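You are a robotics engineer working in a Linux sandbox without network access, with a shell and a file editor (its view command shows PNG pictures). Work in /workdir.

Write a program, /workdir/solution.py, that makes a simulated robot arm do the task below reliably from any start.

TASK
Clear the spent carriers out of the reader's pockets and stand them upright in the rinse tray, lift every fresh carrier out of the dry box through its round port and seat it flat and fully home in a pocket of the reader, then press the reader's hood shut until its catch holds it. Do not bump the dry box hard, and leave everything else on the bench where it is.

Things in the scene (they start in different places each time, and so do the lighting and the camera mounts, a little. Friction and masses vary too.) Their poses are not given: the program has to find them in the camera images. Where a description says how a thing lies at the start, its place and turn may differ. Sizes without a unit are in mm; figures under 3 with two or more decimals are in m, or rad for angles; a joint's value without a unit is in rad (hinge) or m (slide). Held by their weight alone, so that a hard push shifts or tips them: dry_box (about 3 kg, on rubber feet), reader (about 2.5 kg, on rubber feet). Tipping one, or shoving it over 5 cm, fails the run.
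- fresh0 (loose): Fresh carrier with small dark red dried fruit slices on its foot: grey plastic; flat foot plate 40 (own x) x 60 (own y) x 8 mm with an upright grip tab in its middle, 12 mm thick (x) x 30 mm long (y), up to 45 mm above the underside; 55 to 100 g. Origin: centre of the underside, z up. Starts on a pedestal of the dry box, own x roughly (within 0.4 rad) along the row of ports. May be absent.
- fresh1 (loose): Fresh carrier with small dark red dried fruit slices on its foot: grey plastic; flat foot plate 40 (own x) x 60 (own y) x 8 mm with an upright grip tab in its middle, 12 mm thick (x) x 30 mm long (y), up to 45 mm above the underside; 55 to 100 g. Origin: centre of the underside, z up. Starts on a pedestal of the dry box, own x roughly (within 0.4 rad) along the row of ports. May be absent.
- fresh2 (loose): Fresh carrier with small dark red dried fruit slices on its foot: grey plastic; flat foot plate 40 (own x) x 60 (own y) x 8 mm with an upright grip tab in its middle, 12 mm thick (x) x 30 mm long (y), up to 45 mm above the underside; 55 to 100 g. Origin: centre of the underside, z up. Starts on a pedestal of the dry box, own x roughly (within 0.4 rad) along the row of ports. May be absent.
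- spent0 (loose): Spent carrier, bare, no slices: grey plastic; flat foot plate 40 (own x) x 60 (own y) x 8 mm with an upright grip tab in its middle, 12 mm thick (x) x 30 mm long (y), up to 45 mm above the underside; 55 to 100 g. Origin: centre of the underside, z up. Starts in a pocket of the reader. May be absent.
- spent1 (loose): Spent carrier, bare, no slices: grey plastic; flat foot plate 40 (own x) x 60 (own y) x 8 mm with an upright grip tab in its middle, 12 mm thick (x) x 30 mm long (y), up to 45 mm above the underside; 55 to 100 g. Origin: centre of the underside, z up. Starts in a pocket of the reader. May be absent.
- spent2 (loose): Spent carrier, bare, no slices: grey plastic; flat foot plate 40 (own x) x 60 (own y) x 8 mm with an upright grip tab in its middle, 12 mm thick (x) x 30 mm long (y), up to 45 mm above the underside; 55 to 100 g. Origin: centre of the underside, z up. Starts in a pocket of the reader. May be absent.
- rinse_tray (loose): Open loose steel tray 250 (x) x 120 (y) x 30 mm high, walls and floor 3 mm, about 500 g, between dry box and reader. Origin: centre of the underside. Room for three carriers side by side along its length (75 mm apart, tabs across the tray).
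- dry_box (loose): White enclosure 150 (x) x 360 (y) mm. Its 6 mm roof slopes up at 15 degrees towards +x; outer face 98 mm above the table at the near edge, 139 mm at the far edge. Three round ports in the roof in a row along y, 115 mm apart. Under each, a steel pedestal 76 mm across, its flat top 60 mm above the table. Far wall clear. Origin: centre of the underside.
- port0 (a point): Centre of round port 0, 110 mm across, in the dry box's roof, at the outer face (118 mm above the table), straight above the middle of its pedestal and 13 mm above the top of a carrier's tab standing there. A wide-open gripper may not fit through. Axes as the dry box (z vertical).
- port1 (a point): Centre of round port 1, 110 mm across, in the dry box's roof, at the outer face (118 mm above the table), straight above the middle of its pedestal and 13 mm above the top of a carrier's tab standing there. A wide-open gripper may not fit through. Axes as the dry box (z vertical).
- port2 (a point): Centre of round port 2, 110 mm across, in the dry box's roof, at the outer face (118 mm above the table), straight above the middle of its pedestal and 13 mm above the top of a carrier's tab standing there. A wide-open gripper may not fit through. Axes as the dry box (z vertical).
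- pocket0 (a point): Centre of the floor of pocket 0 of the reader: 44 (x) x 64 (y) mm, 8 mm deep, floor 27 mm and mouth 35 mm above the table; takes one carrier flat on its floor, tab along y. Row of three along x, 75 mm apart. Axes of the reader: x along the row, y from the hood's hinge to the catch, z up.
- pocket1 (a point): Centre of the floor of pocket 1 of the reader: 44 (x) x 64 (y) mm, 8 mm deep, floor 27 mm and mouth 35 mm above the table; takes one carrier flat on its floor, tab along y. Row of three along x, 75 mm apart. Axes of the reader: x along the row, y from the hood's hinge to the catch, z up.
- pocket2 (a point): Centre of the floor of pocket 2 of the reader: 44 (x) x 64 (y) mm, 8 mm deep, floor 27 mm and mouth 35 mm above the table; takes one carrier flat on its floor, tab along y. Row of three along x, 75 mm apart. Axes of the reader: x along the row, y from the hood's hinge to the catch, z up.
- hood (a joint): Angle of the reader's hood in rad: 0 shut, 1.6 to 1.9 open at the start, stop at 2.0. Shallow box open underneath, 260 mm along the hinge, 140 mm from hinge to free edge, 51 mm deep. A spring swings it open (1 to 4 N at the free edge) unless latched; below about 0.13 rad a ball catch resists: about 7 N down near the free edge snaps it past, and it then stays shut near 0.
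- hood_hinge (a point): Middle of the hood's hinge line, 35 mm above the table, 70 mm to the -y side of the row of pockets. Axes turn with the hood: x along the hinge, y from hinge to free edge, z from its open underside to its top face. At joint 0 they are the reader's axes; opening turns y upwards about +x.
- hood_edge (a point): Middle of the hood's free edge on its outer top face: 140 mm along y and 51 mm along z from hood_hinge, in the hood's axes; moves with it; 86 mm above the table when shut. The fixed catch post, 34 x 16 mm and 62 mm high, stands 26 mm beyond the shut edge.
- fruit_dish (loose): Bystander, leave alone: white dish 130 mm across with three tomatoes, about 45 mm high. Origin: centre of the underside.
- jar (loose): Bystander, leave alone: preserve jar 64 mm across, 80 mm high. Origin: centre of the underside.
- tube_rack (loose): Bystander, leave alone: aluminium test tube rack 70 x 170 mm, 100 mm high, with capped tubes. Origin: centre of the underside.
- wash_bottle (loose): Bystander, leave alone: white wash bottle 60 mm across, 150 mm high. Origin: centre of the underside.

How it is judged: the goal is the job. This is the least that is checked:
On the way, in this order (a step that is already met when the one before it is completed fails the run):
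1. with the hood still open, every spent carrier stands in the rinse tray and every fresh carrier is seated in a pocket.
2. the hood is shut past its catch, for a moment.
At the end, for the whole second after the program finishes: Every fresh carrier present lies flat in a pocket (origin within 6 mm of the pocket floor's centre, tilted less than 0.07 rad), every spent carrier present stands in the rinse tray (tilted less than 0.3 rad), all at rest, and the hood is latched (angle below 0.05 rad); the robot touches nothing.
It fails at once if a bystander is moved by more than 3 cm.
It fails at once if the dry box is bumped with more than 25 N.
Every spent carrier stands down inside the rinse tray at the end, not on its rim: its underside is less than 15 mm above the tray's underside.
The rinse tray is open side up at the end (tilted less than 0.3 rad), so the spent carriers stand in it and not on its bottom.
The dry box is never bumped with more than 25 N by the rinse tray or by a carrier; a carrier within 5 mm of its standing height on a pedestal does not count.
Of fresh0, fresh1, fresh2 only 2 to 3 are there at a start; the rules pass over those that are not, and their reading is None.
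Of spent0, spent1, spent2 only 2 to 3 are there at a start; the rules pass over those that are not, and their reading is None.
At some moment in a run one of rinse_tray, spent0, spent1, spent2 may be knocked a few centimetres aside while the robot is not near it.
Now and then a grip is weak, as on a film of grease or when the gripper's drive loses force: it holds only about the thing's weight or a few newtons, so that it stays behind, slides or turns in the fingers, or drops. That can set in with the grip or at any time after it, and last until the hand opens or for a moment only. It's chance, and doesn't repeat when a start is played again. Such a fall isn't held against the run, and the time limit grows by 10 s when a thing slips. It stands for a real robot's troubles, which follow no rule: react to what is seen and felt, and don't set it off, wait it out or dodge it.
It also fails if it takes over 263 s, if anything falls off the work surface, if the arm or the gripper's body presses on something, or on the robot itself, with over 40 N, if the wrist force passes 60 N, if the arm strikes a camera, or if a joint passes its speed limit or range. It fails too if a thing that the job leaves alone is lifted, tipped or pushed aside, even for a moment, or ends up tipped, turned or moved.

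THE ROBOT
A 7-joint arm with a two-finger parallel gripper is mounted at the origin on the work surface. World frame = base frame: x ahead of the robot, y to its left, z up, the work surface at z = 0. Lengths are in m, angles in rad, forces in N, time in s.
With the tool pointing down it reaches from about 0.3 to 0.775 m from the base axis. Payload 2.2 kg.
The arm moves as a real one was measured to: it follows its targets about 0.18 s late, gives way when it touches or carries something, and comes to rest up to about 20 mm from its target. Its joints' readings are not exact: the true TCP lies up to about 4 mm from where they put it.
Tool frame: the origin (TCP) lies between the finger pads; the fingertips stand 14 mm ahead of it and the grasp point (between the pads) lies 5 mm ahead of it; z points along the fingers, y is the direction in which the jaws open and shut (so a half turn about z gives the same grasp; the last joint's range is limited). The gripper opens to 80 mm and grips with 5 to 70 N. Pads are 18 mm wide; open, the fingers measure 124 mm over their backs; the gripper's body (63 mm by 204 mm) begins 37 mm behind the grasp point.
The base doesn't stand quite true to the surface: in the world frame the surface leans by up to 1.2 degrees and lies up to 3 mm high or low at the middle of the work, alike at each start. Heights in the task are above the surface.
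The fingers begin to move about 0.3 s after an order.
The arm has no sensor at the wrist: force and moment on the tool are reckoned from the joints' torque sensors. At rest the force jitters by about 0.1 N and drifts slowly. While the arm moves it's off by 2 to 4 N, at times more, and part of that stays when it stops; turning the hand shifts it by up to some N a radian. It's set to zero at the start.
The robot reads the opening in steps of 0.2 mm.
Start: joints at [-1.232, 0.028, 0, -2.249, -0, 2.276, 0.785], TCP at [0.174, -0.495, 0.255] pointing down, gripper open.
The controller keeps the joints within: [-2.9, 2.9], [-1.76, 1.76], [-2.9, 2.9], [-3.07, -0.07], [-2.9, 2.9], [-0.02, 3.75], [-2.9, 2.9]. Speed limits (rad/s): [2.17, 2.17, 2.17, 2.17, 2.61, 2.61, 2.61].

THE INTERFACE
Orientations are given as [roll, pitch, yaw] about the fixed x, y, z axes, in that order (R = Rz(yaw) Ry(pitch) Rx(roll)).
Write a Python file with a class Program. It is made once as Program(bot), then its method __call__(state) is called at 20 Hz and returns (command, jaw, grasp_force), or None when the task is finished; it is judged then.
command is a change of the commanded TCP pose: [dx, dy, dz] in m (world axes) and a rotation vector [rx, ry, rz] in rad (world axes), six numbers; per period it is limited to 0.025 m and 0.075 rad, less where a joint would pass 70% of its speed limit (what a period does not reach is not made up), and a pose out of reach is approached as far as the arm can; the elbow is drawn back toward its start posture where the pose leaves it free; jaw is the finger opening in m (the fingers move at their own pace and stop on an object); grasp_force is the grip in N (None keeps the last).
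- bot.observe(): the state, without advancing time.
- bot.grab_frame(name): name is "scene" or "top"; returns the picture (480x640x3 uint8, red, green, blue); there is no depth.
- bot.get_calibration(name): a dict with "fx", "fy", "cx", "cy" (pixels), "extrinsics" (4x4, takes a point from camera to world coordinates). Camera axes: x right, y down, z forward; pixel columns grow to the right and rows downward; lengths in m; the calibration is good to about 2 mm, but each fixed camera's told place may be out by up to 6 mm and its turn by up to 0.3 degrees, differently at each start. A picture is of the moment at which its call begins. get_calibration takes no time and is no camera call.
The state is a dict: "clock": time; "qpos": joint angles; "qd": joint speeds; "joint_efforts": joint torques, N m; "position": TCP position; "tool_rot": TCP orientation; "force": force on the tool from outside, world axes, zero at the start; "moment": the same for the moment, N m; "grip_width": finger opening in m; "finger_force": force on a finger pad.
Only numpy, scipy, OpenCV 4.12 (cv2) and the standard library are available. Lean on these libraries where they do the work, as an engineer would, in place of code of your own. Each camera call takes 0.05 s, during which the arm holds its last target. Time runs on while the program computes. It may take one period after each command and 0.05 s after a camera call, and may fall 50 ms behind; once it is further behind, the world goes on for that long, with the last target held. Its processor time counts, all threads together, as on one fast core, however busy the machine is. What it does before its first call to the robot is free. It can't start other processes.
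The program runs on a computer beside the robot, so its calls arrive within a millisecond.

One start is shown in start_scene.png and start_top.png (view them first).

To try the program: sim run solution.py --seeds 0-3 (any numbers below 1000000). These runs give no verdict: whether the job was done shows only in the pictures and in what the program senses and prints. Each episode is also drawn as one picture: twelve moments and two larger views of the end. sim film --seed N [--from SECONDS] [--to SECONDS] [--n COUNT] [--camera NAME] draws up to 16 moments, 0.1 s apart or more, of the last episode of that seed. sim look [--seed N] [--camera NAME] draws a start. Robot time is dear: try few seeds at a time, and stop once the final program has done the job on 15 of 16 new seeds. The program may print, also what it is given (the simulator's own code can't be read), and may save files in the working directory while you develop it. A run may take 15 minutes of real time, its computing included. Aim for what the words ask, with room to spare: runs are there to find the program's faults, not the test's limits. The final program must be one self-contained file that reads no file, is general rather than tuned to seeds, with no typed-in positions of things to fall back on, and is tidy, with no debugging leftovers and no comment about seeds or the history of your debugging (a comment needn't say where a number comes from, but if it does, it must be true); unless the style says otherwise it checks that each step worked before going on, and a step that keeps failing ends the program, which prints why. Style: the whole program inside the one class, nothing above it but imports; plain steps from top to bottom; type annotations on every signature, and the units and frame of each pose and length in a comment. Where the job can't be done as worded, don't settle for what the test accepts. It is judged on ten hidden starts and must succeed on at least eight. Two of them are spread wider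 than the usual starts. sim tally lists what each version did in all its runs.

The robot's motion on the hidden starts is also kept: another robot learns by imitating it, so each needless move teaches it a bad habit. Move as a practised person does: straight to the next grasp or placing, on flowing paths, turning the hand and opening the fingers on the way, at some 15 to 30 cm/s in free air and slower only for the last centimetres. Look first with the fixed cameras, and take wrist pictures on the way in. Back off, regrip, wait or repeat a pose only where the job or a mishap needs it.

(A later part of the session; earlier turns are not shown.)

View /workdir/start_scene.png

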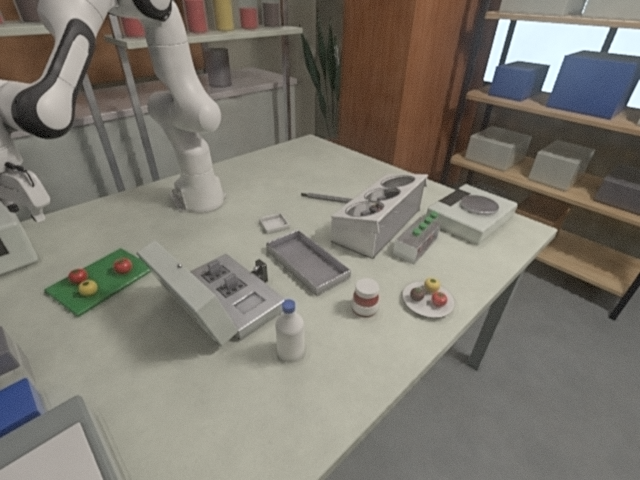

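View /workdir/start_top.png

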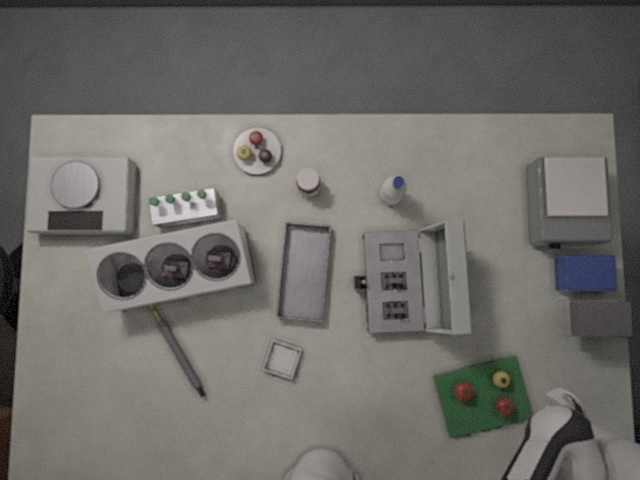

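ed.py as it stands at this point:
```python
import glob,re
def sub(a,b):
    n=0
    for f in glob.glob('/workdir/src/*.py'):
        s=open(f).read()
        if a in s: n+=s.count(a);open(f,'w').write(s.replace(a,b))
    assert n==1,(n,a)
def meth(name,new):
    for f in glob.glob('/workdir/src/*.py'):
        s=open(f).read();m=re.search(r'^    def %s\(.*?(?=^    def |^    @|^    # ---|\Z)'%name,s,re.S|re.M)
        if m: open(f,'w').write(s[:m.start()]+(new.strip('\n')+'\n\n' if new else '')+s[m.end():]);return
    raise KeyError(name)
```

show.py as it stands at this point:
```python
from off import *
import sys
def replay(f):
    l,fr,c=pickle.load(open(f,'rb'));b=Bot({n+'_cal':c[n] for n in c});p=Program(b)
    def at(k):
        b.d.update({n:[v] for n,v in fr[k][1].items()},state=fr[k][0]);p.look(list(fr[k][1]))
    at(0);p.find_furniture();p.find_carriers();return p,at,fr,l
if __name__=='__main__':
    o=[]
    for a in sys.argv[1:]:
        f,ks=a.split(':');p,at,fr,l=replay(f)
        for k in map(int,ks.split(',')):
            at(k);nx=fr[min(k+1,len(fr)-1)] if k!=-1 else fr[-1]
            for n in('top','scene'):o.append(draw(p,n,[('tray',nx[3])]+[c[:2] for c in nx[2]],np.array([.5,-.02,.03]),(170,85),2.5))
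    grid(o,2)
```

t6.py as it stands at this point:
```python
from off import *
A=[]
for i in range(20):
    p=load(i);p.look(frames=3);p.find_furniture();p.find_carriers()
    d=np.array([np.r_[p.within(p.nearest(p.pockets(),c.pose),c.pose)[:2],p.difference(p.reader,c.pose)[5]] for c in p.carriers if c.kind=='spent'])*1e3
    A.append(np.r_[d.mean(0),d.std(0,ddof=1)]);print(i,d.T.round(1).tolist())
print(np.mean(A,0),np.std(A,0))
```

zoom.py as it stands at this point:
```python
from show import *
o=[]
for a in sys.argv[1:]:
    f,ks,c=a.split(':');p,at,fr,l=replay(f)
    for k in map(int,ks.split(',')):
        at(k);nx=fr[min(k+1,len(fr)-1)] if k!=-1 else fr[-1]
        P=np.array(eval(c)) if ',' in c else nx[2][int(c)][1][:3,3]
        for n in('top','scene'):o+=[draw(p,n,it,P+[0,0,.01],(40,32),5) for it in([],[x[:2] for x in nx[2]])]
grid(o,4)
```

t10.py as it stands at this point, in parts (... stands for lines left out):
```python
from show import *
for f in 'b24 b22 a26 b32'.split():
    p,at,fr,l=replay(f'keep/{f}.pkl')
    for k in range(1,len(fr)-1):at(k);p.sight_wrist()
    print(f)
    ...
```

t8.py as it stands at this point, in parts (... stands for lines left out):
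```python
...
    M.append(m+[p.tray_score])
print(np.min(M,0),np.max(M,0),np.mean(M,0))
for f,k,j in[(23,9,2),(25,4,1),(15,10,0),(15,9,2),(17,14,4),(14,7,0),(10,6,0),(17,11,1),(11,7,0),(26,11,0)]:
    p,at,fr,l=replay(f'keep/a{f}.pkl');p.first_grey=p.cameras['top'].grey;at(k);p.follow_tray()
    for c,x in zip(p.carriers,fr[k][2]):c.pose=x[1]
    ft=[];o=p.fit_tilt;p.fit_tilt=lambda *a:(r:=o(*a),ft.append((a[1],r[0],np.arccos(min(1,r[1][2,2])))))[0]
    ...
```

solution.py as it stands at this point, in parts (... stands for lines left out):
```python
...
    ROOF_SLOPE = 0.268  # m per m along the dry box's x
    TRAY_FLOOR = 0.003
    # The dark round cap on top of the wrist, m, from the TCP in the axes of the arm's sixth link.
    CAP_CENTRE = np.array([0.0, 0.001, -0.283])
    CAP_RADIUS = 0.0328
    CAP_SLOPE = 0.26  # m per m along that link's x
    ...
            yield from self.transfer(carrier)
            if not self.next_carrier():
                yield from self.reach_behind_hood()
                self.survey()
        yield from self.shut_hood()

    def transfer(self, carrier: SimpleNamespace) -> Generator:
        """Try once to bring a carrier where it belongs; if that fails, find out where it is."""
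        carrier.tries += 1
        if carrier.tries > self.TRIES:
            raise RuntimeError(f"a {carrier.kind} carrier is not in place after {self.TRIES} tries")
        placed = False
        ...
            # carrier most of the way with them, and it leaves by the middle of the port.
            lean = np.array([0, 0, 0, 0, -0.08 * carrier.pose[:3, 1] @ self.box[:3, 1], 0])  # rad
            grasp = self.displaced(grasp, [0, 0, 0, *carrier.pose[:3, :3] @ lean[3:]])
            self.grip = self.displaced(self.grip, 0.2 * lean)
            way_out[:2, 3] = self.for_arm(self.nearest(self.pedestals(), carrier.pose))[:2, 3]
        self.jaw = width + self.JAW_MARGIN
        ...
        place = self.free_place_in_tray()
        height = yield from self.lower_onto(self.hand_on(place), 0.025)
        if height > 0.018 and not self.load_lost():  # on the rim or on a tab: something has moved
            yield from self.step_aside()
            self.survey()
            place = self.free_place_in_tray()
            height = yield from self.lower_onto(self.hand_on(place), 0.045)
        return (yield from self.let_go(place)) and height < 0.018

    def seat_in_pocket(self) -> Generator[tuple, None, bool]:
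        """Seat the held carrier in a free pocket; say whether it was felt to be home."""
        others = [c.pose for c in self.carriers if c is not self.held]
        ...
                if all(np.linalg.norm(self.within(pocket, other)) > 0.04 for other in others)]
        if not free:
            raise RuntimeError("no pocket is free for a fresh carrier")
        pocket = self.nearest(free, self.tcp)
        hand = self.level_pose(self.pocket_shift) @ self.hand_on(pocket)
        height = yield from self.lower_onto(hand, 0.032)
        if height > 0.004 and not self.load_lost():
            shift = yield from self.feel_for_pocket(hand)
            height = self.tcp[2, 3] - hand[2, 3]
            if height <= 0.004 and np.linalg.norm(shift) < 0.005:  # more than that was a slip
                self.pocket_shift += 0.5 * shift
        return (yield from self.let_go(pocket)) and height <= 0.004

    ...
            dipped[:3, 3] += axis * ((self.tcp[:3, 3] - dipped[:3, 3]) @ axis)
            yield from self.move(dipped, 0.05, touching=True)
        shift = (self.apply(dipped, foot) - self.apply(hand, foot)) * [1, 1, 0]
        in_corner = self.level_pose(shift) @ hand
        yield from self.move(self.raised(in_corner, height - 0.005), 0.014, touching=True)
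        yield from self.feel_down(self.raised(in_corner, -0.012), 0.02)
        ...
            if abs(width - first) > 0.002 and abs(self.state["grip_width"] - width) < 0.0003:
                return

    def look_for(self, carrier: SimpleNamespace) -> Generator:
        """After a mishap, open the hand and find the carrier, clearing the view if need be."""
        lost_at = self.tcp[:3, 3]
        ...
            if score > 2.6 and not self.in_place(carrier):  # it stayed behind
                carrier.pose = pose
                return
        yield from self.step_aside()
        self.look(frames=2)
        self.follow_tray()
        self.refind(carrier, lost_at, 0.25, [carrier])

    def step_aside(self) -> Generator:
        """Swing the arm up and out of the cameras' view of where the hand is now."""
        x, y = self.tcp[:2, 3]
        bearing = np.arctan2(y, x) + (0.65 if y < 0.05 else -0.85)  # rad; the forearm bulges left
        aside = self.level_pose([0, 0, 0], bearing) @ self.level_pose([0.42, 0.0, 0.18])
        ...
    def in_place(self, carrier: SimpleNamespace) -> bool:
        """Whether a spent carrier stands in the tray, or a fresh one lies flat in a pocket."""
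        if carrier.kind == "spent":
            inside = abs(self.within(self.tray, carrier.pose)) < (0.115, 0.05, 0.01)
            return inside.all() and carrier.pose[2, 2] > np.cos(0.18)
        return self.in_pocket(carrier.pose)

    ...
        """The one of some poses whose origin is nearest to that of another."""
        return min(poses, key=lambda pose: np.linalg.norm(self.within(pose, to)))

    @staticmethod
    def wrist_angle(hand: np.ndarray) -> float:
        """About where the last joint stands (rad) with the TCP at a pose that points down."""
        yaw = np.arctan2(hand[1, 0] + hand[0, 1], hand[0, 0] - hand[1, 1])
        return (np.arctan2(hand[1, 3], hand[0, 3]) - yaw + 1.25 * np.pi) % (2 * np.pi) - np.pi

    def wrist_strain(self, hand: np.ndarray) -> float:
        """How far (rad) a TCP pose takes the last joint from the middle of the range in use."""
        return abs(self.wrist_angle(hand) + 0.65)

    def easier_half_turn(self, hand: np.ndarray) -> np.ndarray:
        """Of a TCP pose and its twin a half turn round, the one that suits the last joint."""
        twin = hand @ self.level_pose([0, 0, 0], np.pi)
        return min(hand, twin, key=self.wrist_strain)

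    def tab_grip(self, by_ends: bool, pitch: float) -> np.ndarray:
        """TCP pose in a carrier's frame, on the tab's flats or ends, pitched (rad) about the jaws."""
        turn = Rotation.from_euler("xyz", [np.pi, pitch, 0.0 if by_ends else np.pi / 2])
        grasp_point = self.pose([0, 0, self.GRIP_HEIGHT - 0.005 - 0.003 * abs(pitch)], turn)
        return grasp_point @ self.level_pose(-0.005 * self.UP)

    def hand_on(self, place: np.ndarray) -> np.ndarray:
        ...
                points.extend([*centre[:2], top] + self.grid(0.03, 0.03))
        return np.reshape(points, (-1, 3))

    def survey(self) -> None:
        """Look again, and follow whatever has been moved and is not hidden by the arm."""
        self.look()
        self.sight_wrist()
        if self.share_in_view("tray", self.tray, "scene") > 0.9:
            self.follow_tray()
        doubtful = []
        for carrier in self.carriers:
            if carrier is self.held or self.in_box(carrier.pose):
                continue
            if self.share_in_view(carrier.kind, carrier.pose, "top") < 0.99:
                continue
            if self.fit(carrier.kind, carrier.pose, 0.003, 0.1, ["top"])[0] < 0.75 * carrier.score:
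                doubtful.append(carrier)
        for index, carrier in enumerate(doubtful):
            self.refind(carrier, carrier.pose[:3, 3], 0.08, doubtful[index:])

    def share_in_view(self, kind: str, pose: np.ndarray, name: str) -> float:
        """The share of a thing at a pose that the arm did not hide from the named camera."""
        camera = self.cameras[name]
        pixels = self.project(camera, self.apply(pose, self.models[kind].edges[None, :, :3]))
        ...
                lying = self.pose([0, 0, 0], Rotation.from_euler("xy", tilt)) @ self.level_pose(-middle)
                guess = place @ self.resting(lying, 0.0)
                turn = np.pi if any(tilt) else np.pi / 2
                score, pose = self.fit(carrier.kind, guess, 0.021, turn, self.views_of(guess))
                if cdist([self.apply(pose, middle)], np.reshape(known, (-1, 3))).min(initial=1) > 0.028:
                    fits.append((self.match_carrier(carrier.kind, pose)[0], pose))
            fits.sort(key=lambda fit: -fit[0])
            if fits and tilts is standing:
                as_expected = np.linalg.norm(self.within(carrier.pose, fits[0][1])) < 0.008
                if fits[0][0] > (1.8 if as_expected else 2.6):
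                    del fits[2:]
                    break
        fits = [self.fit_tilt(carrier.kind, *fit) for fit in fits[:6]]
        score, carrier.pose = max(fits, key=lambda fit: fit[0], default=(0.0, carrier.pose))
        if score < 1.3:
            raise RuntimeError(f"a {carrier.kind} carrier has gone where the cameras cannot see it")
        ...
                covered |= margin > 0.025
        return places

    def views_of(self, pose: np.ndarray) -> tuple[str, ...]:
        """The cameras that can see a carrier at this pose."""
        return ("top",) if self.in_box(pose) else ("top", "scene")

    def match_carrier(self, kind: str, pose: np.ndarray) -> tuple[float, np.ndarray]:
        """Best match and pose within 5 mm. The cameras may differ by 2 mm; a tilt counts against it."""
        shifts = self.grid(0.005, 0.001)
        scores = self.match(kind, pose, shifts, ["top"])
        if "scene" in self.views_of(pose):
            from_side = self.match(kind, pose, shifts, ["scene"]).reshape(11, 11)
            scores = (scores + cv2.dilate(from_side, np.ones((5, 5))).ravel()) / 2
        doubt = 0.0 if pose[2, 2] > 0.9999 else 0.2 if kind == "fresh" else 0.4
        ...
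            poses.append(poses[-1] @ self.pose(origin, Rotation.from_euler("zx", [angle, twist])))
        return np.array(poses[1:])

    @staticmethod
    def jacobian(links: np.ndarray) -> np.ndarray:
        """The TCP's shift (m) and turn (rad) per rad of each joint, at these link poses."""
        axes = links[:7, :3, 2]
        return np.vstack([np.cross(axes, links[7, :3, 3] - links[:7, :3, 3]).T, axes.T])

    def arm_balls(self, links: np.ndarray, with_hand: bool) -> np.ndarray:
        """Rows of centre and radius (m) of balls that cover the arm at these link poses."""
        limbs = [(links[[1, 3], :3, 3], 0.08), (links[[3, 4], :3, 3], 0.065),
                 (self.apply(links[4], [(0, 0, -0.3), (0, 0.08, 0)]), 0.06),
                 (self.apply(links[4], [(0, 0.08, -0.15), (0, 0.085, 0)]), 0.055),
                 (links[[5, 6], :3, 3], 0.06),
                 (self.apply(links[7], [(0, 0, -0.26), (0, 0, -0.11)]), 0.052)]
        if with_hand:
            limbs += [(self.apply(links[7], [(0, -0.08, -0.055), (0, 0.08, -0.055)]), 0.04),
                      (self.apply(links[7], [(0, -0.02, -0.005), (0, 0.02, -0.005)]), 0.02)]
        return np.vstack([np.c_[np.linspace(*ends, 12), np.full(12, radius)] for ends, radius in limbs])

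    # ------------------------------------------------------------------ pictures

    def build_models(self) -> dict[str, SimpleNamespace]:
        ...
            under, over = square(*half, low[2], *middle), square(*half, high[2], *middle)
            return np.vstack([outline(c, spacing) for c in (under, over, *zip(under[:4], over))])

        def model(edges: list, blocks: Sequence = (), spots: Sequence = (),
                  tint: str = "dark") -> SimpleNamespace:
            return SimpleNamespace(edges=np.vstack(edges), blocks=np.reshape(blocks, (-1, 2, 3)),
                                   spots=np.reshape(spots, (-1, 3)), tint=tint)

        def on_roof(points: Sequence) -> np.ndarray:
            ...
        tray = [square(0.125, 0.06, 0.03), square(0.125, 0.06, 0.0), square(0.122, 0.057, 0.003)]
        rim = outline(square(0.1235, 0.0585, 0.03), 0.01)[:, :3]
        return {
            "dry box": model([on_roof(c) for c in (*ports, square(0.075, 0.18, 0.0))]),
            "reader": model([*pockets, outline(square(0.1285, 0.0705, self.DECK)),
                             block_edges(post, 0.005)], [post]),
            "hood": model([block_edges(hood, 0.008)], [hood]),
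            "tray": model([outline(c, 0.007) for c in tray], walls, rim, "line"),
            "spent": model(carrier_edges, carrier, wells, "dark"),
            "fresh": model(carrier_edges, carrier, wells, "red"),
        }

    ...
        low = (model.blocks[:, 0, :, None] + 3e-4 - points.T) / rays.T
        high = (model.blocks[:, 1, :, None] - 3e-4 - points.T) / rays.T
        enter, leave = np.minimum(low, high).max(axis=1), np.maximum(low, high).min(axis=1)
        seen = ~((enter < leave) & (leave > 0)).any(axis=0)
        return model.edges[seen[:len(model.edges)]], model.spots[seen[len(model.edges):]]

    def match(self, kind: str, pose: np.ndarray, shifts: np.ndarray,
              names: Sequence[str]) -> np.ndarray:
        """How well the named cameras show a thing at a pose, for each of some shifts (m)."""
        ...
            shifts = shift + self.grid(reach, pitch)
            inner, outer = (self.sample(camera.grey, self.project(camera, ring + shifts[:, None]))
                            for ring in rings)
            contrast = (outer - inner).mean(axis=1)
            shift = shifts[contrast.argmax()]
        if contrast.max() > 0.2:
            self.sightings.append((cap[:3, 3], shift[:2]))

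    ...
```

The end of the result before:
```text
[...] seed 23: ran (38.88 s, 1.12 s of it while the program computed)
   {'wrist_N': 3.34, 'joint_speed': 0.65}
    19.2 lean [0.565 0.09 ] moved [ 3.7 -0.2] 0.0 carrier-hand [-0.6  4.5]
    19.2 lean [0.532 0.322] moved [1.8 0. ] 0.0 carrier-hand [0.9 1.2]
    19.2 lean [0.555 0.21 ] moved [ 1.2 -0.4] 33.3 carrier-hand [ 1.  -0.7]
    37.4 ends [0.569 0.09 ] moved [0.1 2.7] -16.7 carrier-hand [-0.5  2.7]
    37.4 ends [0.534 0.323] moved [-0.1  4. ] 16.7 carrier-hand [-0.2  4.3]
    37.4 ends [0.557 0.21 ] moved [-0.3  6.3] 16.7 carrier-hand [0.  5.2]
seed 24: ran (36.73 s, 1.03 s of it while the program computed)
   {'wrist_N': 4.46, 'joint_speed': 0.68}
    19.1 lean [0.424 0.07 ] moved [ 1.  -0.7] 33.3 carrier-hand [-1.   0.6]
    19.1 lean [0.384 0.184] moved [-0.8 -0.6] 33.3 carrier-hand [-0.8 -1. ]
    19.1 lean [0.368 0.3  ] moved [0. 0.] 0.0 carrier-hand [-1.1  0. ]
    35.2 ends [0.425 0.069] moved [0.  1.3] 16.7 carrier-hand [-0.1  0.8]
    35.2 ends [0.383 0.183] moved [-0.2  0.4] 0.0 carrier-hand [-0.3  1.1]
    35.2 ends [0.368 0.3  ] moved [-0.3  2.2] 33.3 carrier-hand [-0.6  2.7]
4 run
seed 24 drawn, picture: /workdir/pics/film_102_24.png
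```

```bash
cd /workdir; python3 - <<'E'
from ed import *
sub('''            contrast = (outer - inner).mean(axis=1)
            shift = shifts[contrast.argmax()]
        if contrast.max() > 0.2:''','''            contrast = np.tanh((outer - inner) / 0.7)
            best = contrast.mean(axis=1).argmax()
            shift = shifts[best]
        if np.percentile(contrast[best], 20) > 0.15:''')
E
cat > t11.py <<'E'
from show import *
def B(P,d):
    r=P[:2]/np.hypot(*P[:2]);return np.array([r@d[:2],np.array([-r[1],r[0]])@d[:2],(P[:2]-[.44,0])/.9@d[:2],0,0])
A=[];Y=[];K=[];N=[]
for f in 'a4 a5 a6 a7 a8 a9 a20 a21 a22 a23 a25 a26 b24 b32'.split():
    p,at,fr,l=replay(f'keep/{f}.pkl');M=p.models['fresh'];M.edges=M.edges[M.edges[:,2]>.0075]
    F=[p.fit('fresh',c.pose,.006,.1,['top'])[1] for c in p.carriers if c.kind=='fresh']
    n=min(len(fr)-3,13)
    for k in range(1,n):at(k);p.sight_wrist()
    print(f,n-1,len(p.sightings),end='; ')
    T=[]
    for x in l:p.sense(x);T.append(p.tcp)
    T=np.array(T);h=np.array([.01<x['grip_width']<.0135 for x in l]+[False]).astype(int);old=len(f)==2
    for s,e in zip(np.nonzero(np.diff(h)>0)[0]+2,np.nonzero(np.diff(h)<0)[0]):
        if T[s,1,3]<0.03 or T[s,2,3]<.09:
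            if old:
                pk=p.for_arm(p.nearest(p.pockets(),T[s]));w=[p.within(pk,t@p.level_pose([0,0,.039]))[0] for t in T[s:s+60]]
                if np.ptp(w)<.0056:A.append(-B(pk[:3,3],pk[:3,0]));Y.append(500*(max(w)+min(w)));K.append(0);N.append(f)
            continue
        low=[t for t in T[s:e] if t[2,3]<.082]
        if len(low)<50:continue
        pk=p.for_arm(p.nearest(p.pockets(),low[-1]));w=np.max([p.within(pk,t@p.level_pose([0,0,.041])) for t in low[12:]],0)[:2]-.0023
        C=p.nearest(F,T[s]);C=C@p.level_pose([0,0,0],np.pi*(C[0,0]<0));g=p.within(p.for_arm(C),T[s]@p.level_pose([0,0,.041]))
        A+=[-B(pk[:3,3],pk[:3,0])+[0,0,0,old,not old],B(C[:3,3],C[:3,1])-B(pk[:3,3],pk[:3,1])];Y+=[1e3*w[0],1e3*(w[1]-g[1])];K+=[1,2];N+=[f,f]
for x,y,a,v in[(.551,.394,.15,4.7),(.519,.512,.38,5.9),(.526,.193,0,3.8),(.521,.081,.15,2.7),(.524,.311,.25,3.8),(.569,.09,.05,2.7),(.534,.323,.38,4.3),(.557,.21,.3,5.2),(.425,.069,0,.8),(.383,.183,.14,1.1),(.368,.3,.3,2.7)]:
    A.append(B(np.array([x,y]),np.array([-np.sin(a),np.cos(a)])));Y.append(v);K.append(3);N.append('e')
A,Y,K,N=map(np.array,(A,Y,K,N));w=np.linalg.lstsq(A,Y)[0];r=Y-A@w;print('\n',w)
for k in range(4):print(k,Y[K==k].mean().round(2),Y[K==k].std().round(2),r[K==k].mean().round(2),r[K==k].std().round(2),[(str(n),r[(K==k)&(N==n)].round(1).tolist()) for n in dict.fromkeys(N[K==k])])
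E
python3 t11.py
```

```text
a4 8 8; a5 8 8; a6 10 10; a7 12 12; a8 10 10; a9 10 10; a20 12 11; a21 9 9; a22 12 12; a23 12 12; a25 11 10; a26 11 11; b24 11 11; b32 11 11; 
 [-1.431  3.263  2.171  2.473  1.657]
0 -0.67 0.73 -0.15 0.64 [('a4', [-0.8, 0.4]), ('a5', [0.2, -0.2]), ('a6', [-0.8, -0.4]), ('a7', [-1.3, -1.2]), ('a8', [0.6, 0.4, 0.2]), ('a9', [0.8, 0.2, -0.2])]
1 1.47 1.06 -0.0 0.93 [('a4', [1.5, 1.4]), ('a5', [0.1, 0.4]), ('a6', [-0.8, -0.8]), ('a7', [0.0, -0.3, -1.3]), ('a8', [0.3, 0.2]), ('a9', [-1.7, 0.9]), ('a20', [0.9, 1.4]), ('a21', [0.4, 0.7]), ('a22', [-1.4, -0.2, 0.1]), ('a23', [-2.0, 0.2, -0.8]), ('a25', [0.5, 1.6]), ('a26', [-0.2, 0.9, -0.7]), ('b24', [0.5, -0.2, -1.0]), ('b32', [-0.6])]
2 -0.07 1.97 -0.25 1.81 [('a4', [0.2, 0.4]), ('a5', [-0.6, 1.0]), ('a6', [0.5, 0.7]), ('a7', [-0.2, -0.0, -0.5]), ('a8', [0.7, 1.2]), ('a9', [0.3, 0.7]), ('a20', [-1.3, 1.4]), ('a21', [2.8, 3.0]), ('a22', [-2.0, -1.2, 0.3]), ('a23', [0.7, 0.3, -0.3]), ('a25', [0.1, 2.1]), ('a26', [-1.9, 0.4, -1.3]), ('b24', [-2.4, -4.8, -5.2]), ('b32', [-3.1])]
3 3.43 1.53 0.1 1.43 [('e', [1.5, 2.4, 0.8, -0.7, 0.4, -0.6, 0.7, 1.6, -2.4, -2.0, -0.5])]
```

```bash
cd /workdir; sed -i 's/range(20)/range(20,50)/' t6.py; python3 t6.py; python3 zoom.py keep/b24.pkl:0,12:.545,-.29,.03 keep/b21.pkl:0:.47,-.157,.03 keep/b32.pkl:0,8:.58,-.21,.03
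```

View /workdir/z.png

```text
20 [[0.7, 0.3, 0.7], [-0.1, -0.0, 0.2], [-16.7, 0.0, 0.0]]
21 [[-1.0, -0.1], [0.3, 0.7], [33.3, 16.7]]
22 [[-0.0, 0.2, -1.1], [-0.4, -1.0, -0.6], [16.7, 0.0, 16.7]]
23 [[-0.1, 0.7, -0.3], [-0.4, 0.2, -0.6], [0.0, 33.3, 33.3]]
24 [[0.1, 1.0], [-0.3, -1.1], [16.7, 0.0]]
25 [[-0.1, 0.3], [-0.3, -0.1], [16.7, 50.0]]
26 [[0.3, 1.0], [-0.3, 0.0], [16.7, 0.0]]
27 [[-0.7, 0.3], [-0.4, -0.3], [16.7, 33.3]]
28 [[0.0, -0.8], [0.0, -0.4], [0.0, 33.3]]
29 [[0.1, -0.2, -0.0], [-0.6, -0.7, -1.6], [-16.7, 16.7, 16.7]]
30 [[1.2, -0.6], [0.4, -0.5], [33.3, 0.0]]
31 [[0.9, 0.2], [-0.8, -0.7], [0.0, -16.7]]
32 [[0.5, -0.2], [-0.7, -1.0], [16.7, 0.0]]
33 [[-0.7, -0.0, -0.3], [-0.2, -0.3, 0.0], [-33.3, -16.7, -16.7]]
34 [[-1.1, -0.6], [-0.8, -0.2], [16.7, 0.0]]
35 [[0.6, 0.7, -0.3], [-0.5, -0.1, 0.3], [0.0, 0.0, -16.7]]
36 [[-0.4, -0.7], [-0.7, -0.3], [16.7, 0.0]]
37 [[-0.6, 0.1, 0.4], [-0.3, -0.3, -0.6], [0.0, 0.0, 16.7]]
38 [[-0.5, 0.1, 0.4], [-0.6, -0.8, -0.7], [0.0, 0.0, 0.0]]
39 [[-0.3, 0.7, -0.7], [-0.1, -0.4, -1.5], [16.7, 33.3, 0.0]]
40 [[0.2, -0.4, -0.4], [0.4, 0.2, 0.2], [-16.7, 0.0, 16.7]]
41 [[0.1, 0.5, 0.9], [-0.3, -0.1, 0.4], [0.0, 16.7, 0.0]]
42 [[-1.4, -1.0], [-0.4, -1.1], [0.0, 33.3]]
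43 [[0.3, 0.7], [0.1, -0.1], [0.0, 33.3]]
44 [[0.0, -0.2], [-1.4, -2.4], [-33.3, -33.3]]
45 [[-0.6, 1.5], [-0.1, 0.8], [16.7, 0.0]]
46 [[-0.5, 0.6], [-0.5, -0.5], [16.7, 16.7]]
47 [[0.5, 0.8, 0.9], [-0.6, -0.4, -0.4], [16.7, 16.7, 0.0]]
48 [[0.3, 0.4, 0.4], [0.1, -0.1, -0.9], [0.0, 16.7, 16.7]]
49 [[0.1, -0.3, 0.2], [-0.7, -0.2, -1.0], [0.0, 0.0, 16.7]]
[ 0.034 -0.387  7.87   0.48   0.328 12.745] [ 0.457  0.456 13.304  0.299  0.206  6.544]
```

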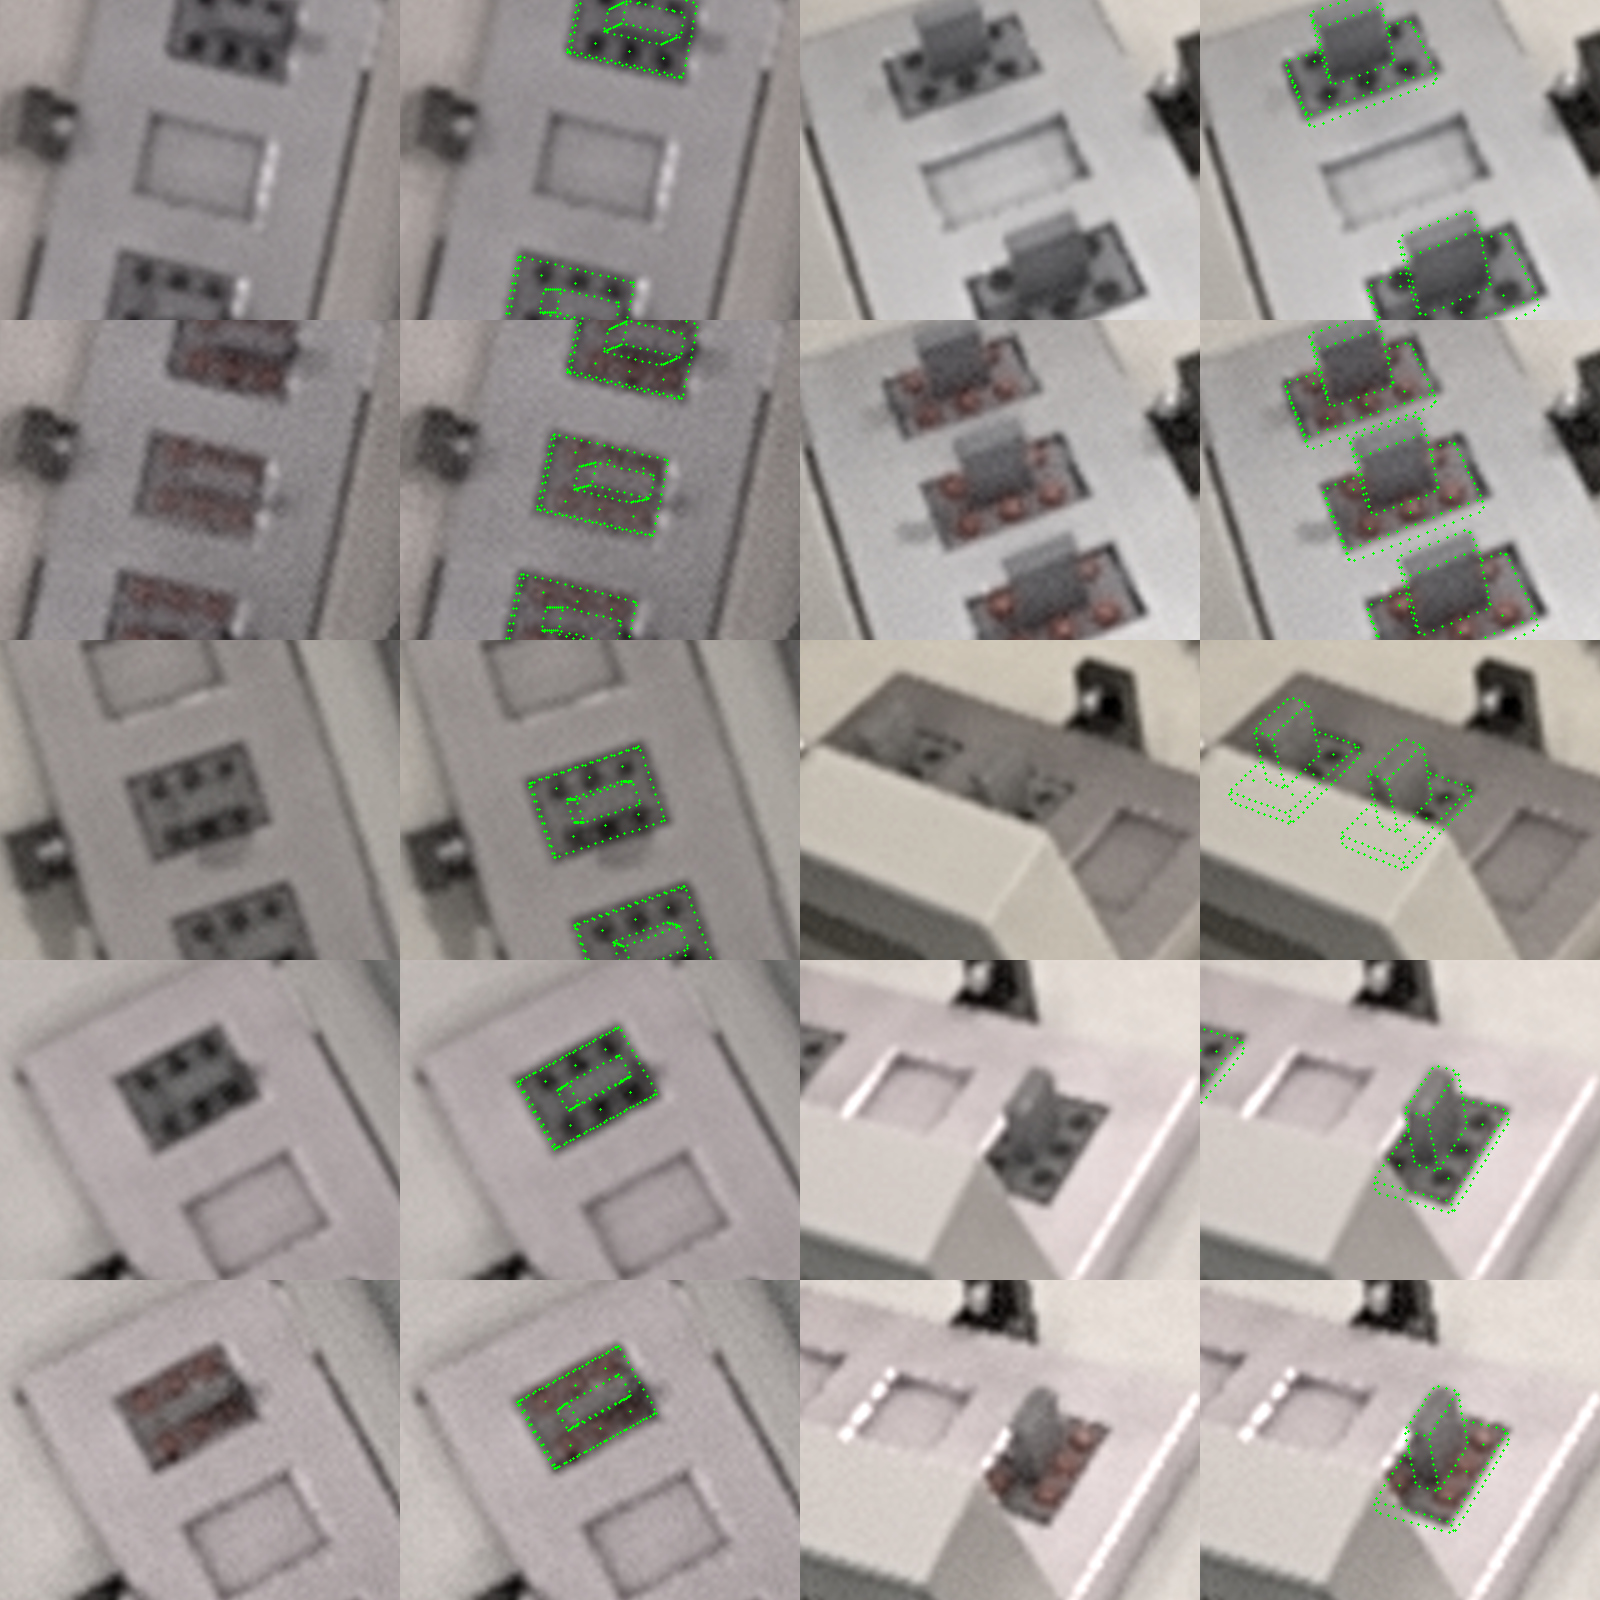

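```bash
cd /workdir; python3 - <<'E'
from ed import *
sub("[0.0, 0.001, -0.283]","[0.0014, 0.0043, -0.281]")
sub("0.2 * lean","0.38 * lean");sub("0.5 * shift","0.7 * shift")
sub("        in_corner = self.level_pose(shift) @ hand","        in_corner = self.level_pose(shift + 0.001 * along + 0.003 * across) @ hand")
sub('''        seen = ~((enter < leave) & (leave > 0)).any(axis=0)
''','''        seen = ~((enter < leave) & (leave > 0)).any(axis=0)
        if pose[2, 2] > 0.5:
            seen &= points[:, 2] >= model.hidden_below
''')
sub('''        def model(edges: list, blocks: Sequence = (), spots: Sequence = (),
                  tint: str = "dark") -> SimpleNamespace:''','''        def model(edges: list, blocks: Sequence = (), spots: Sequence = (), tint: str = "dark",
                  hidden_below: float = 0.0) -> SimpleNamespace:''')
sub("(-1, 3)), tint=tint)","(-1, 3)), tint=tint, hidden_below=hidden_below)")
sub('''            "spent": model(carrier_edges, carrier, wells, "dark"),
            "fresh": model(carrier_edges, carrier, wells, "red"),''','''            # The lower edges of a standing foot are lost in a pocket or in shadow.
            "spent": model(carrier_edges, carrier, wells, "dark", hidden_below=0.007),
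            "fresh": model(carrier_edges, carrier, wells, "red", hidden_below=0.007),''')
meth('in_view','''
    @staticmethod
    def hidden(camera: SimpleNamespace, points: np.ndarray, blocks: np.ndarray,
               pose: np.ndarray) -> np.ndarray:
        """Which points are behind one of some blocks; both in m in the own frame of a pose."""
        rays = (camera.pose[:3, 3] - pose[:3, 3]) @ pose[:3, :3] - points + 1e-9
        low = (blocks[:, 0, :, None] + 3e-4 - points.T) / rays.T
        high = (blocks[:, 1, :, None] - 3e-4 - points.T) / rays.T
        enter, leave = np.minimum(low, high).max(axis=1), np.maximum(low, high).min(axis=1)
        return ((enter < leave) & (leave > 0)).any(axis=0)

    def in_view(self, camera: SimpleNamespace, model: SimpleNamespace,
                pose: np.ndarray) -> tuple[np.ndarray, np.ndarray]:
        """The model's edges and spots (own frame) that it does not hide itself at this pose."""
        points = np.vstack([model.edges[:, :3], model.spots])
        seen = ~self.hidden(camera, points, model.blocks, pose)
        if pose[2, 2] > 0.5:
            seen &= points[:, 2] >= model.hidden_below
        return model.edges[seen[:len(model.edges)]], model.spots[seen[len(model.edges):]]
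''')
sub("square(0.075, 0.18, 0.0))]),","square(0.075, 0.18, 0.0))], [box]),")
sub("        post = ((","        box = ((-0.075, -0.18, 0.0), (0.075, 0.18, 0.098))\n        post = ((")
meth('views_of','''
    def views_of(self, pose: np.ndarray) -> tuple[str, ...]:
        """The cameras to use for a carrier at a pose: the top one, and the scene one if it can see."""
        around = self.grid(0.025, 0.025) + [*pose[:2, 3], self.lowest(pose) // 0.02 * 0.02 + 0.01]
        for kind, frame in (("hood", self.hood_pose(self.hood_angle)), ("dry box", self.box)):
            points = self.apply(np.linalg.inv(frame), around)
            if self.hidden(self.cameras["scene"], points, self.models[kind].blocks, frame).sum() > 1:
                return ("top",)
        return ("top", "scene") if self.share_in_view("spent", pose, "scene") > 0.8 else ("top",)
''')
meth('match_carrier','''
    def match_carrier(self, kind: str, pose: np.ndarray, names: Sequence[str]) -> tuple:
        """Best match and pose of a carrier within 5 mm of a pose, and the cameras used.

        The cameras may differ a little, and a pose on neither foot nor side needs to match better.
        """
        shifts = self.grid(0.005, 0.001)
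        scores = self.match(kind, pose, shifts, ["top"])
        if "scene" in names:
            from_side = self.match(kind, pose, shifts, ["scene"]).reshape(11, 11)
            scores = (scores + cv2.dilate(from_side, np.ones((5, 5))).ravel()) / 2
        else:
            scores *= 0.8
        tilt = np.arccos(min(1.0, pose[2, 2]))
        doubt = 0.12 * (tilt > 0.01) + 0.6 * min(tilt, abs(tilt - 1.94), 0.5)
        return scores.max() - doubt, self.level_pose(shifts[scores.argmax()]) @ pose, names
''')
meth('fit_tilt','''
    def fit_tilt(self, kind: str, best: tuple) -> tuple:
        """Improve a result of match_carrier by tilting the carrier on its lowest corner."""
        floor = self.lowest(best[1])
        for angle in (0.2, 0.13, 0.13, 0.06, 0.06, 0.03):  # rad
            _, pose, names = best
            for axis in np.vstack([np.eye(3), -np.eye(3)]):
                trial = self.resting(self.displaced(pose, [0, 0, 0, *(angle * axis)]), floor)
                best = max(best, self.match_carrier(kind, trial, names), key=lambda fit: fit[0])
        return best
''')
sub('''                score, pose = self.fit(carrier.kind, guess, 0.021, turn, self.views_of(guess))
                if cdist([self.apply(pose, middle)], np.reshape(known, (-1, 3))).min(initial=1) > 0.028:
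                    fits.append((self.match_carrier(carrier.kind, pose)[0], pose))
''','''                names = self.views_of(guess)
                pose = self.fit(carrier.kind, guess, 0.021, turn, names)[1]
                taken = any(np.linalg.norm((self.apply(pose, middle) - other)[:2]) < 0.025 for other in known)
                over_a_hole = self.in_pocket(self.raised(pose, self.POCKET_FLOOR - self.DECK))
                if not (taken or over_a_hole):
                    fits.append(self.match_carrier(carrier.kind, pose, names))
''')
sub('''self.fit_tilt(carrier.kind, *fit) for fit in fits[:6]]
        score, carrier.pose = max(fits, key=lambda fit: fit[0], default=(0.0, carrier.pose))''','''self.fit_tilt(carrier.kind, fit)[:2] for fit in fits[:6]]
        score, carrier.pose = max(fits, key=lambda fit: fit[0], default=(0.0, carrier.pose))''')
meth('survey','''
    def survey(self) -> None:
        """Look again, and follow whatever has been moved and is not hidden by the arm."""
        self.look()
        self.sight_wrist()
        tray_seen = self.follow_tray()
        doubtful = []
        for carrier in self.carriers:
            if carrier is self.held or self.in_box(carrier.pose):
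                continue
            if carrier.kind == "spent" and self.in_place(carrier) and not tray_seen:
                continue
            if self.share_in_view(carrier.kind, carrier.pose, "top") < 0.95:
                continue
            if self.fit(carrier.kind, carrier.pose, 0.003, 0.1, ["top"])[0] < 0.75 * carrier.score:
                doubtful.append(carrier)
        for index, carrier in enumerate(doubtful):
            self.refind(carrier, carrier.pose[:3, 3], 0.08 + 0.06 * index, doubtful[index:])
''')
meth('follow_tray','''
    def follow_tray(self) -> bool:
        """Say whether the tray is in view; if it has moved, find it and move its carriers along."""
        share = np.mean([self.share_in_view("tray", self.tray, name) for name in self.TRAY_VIEWS])
        if share < 0.7:
            return False
        still = self.fit("tray", self.tray, 0.003, 0.02, self.TRAY_VIEWS)[0]
        if still < 0.9 * share * self.tray_score:
            score, tray = self.fit("tray", self.tray, 0.066, 0.25, self.TRAY_VIEWS)
            self.tray_score = score / share
            if score > 1.05 * still:
                for carrier in self.carriers:
                    if carrier.kind == "spent" and self.in_place(carrier):
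                        carrier.pose = tray @ np.linalg.inv(self.tray) @ carrier.pose
                self.tray = tray
        return True
''')
sub("(0.115, 0.05, 0.01)","(0.118, 0.05, 0.014)");sub("np.cos(0.18)","np.cos(0.27)")
sub('''        pocket = self.nearest(free, self.tcp)
''','''        # The pocket farthest from the base is filled last, as the arm hides it least afterwards.
        to_come = sum(c.kind == "fresh" and not self.in_place(c) for c in self.carriers)
        pocket = sorted(free, key=lambda pocket: np.linalg.norm(pocket[:2, 3]))[-to_come:][0]
''')
sub('''                self.survey()
        yield from self.shut_hood()''','''                self.survey()
                if not self.next_carrier() and any(c.score == np.inf for c in self.carriers):
                    yield from self.step_aside(self.reader)
                    self.survey()
                    if not self.next_carrier():
                        yield from self.reach_behind_hood()
        yield from self.shut_hood()''')
sub('''    def step_aside(self) -> Generator:
        """Swing the arm up and out of the cameras' view of where the hand is now."""
        x, y = self.tcp[:2, 3]''','''    def step_aside(self, place: np.ndarray) -> Generator:
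        """Swing the arm up and out of the cameras' view of a pose."""
        x, y = place[:2, 3]''')
sub('''self.step_aside()
            self.survey()''','''self.step_aside(self.tray)
            self.survey()''')
sub("self.step_aside()","self.step_aside(self.tcp)")
s=open('dev.txt').read()
s=s.replace("super().follow_tray();","r=super().follow_tray();").replace("mm(d[[0,1,5]]))","mm(d[[0,1,5]]))\n        return r")
s=s.replace("    def look_for(","    def step_aside(s,p):\n        s.P('aside');yield from super().step_aside(p)\n    def look_for(")
open('dev.txt','w').write(s)
E
cat > t8.py <<'E'
from show import *
for f,k,j in[('a23',9,2),('a25',4,1),('a15',10,0),('a15',9,2),('a17',14,4),('a10',6,0),('a17',11,1),('b21',10,3),('b21',14,3),('b27',8,2),('b27',13,2),('b27',17,2),('b29',8,1),('b31',8,3)]:
    p,at,fr,l=replay(f'keep/{f}.pkl');p.first_grey=p.cameras['top'].grey;at(k);p.follow_tray()
    for c,x in zip(p.carriers,fr[k][2]):c.pose=x[1]
    ft=[];o=p.fit_tilt;p.fit_tilt=lambda *a:(r:=o(*a),ft.append((a[1][0],r[0],np.arccos(min(1,r[1][2,2])),len(r[2]))))[0]
    c=p.carriers[j];t=time.time();p.refind(c,c.pose[:3,3],.08,[c]);print(f,c.kind,p.in_place(c),c.pose[:3,3],c.pose[2,:3],np.round(ft,2).tolist()[:4],'%.2f'%(time.time()-t))
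E
python3 t8.py; python3 zoom.py keep/b21.pkl:10,14:.47,-.157,.03 keep/b27.pkl:8,13,17:.43,-.365,.03
```

View /workdir/z.png

```text
a23 spent True [ 0.623 -0.252  0.003] [0. 0. 1.] [[2.57, 2.65, 0.0, 2.0], [1.93, 2.54, 0.31, 2.0], [1.85, 1.89, 1.98, 2.0], [1.84, 1.88, 1.93, 2.0]] 1.10
a25 spent True [ 0.499 -0.049  0.006] [0.031 0.065 0.997] [[2.14, 2.45, 0.07, 2.0]] 0.08
a15 spent True [ 0.562 -0.028  0.003] [0. 0. 1.] [[2.08, 2.08, 0.0, 2.0], [1.53, 1.57, 2.09, 2.0], [1.46, 1.55, 1.96, 2.0], [1.43, 1.43, 1.96, 2.0]] 1.14
a15 fresh False [ 0.526 -0.245  0.031] [0.202 0.008 0.979] [[2.87, 3.12, 0.2, 2.0]] 0.11
a17 fresh False [ 0.471 -0.376  0.032] [ 0.149 -0.071  0.986] [[3.89, 4.35, 0.17, 2.0]] 0.11
a10 spent True [0.603 0.054 0.003] [0. 0. 1.] [[2.41, 2.41, 0.0, 2.0], [1.67, 1.7, 1.94, 2.0], [1.61, 1.66, 1.9, 2.0], [1.48, 2.36, 0.11, 2.0]] 1.09
a17 spent True [ 0.398 -0.116  0.003] [0. 0. 1.] [[2.64, 2.64, 0.0, 2.0], [1.81, 1.81, 0.0, 2.0]] 0.19
b21 fresh False [ 0.471 -0.161  0.033] [-0.045 -0.163  0.986] [[3.7, 3.81, 0.17, 1.0]] 0.06
b21 fresh False [ 0.469 -0.148  0.035] [0. 0. 1.] [[3.6, 3.6, 0.0, 1.0], [3.57, 3.57, 0.0, 1.0]] 0.08
b27 fresh True [ 0.43  -0.363  0.027] [0. 0. 1.] [[4.59, 4.59, 0.0, 2.0]] 0.11
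b27 fresh False [ 0.429 -0.37   0.035] [0. 0. 1.] [[4.34, 4.34, 0.0, 2.0], [3.53, 4.21, 0.14, 2.0]] 0.15
b27 fresh False [ 0.429 -0.368  0.032] [-0.022 -0.141  0.99 ] [[3.63, 4.16, 0.14, 2.0]] 0.12
b29 spent True [0.594 0.085 0.003] [0. 0. 1.] [[3.08, 3.08, 0.0, 2.0], [1.94, 2.02, 0.0, 2.0]] 0.15
b31 fresh True [ 0.479 -0.319  0.027] [0. 0. 1.] [[3.32, 3.32, 0.0, 2.0]] 0.12
```

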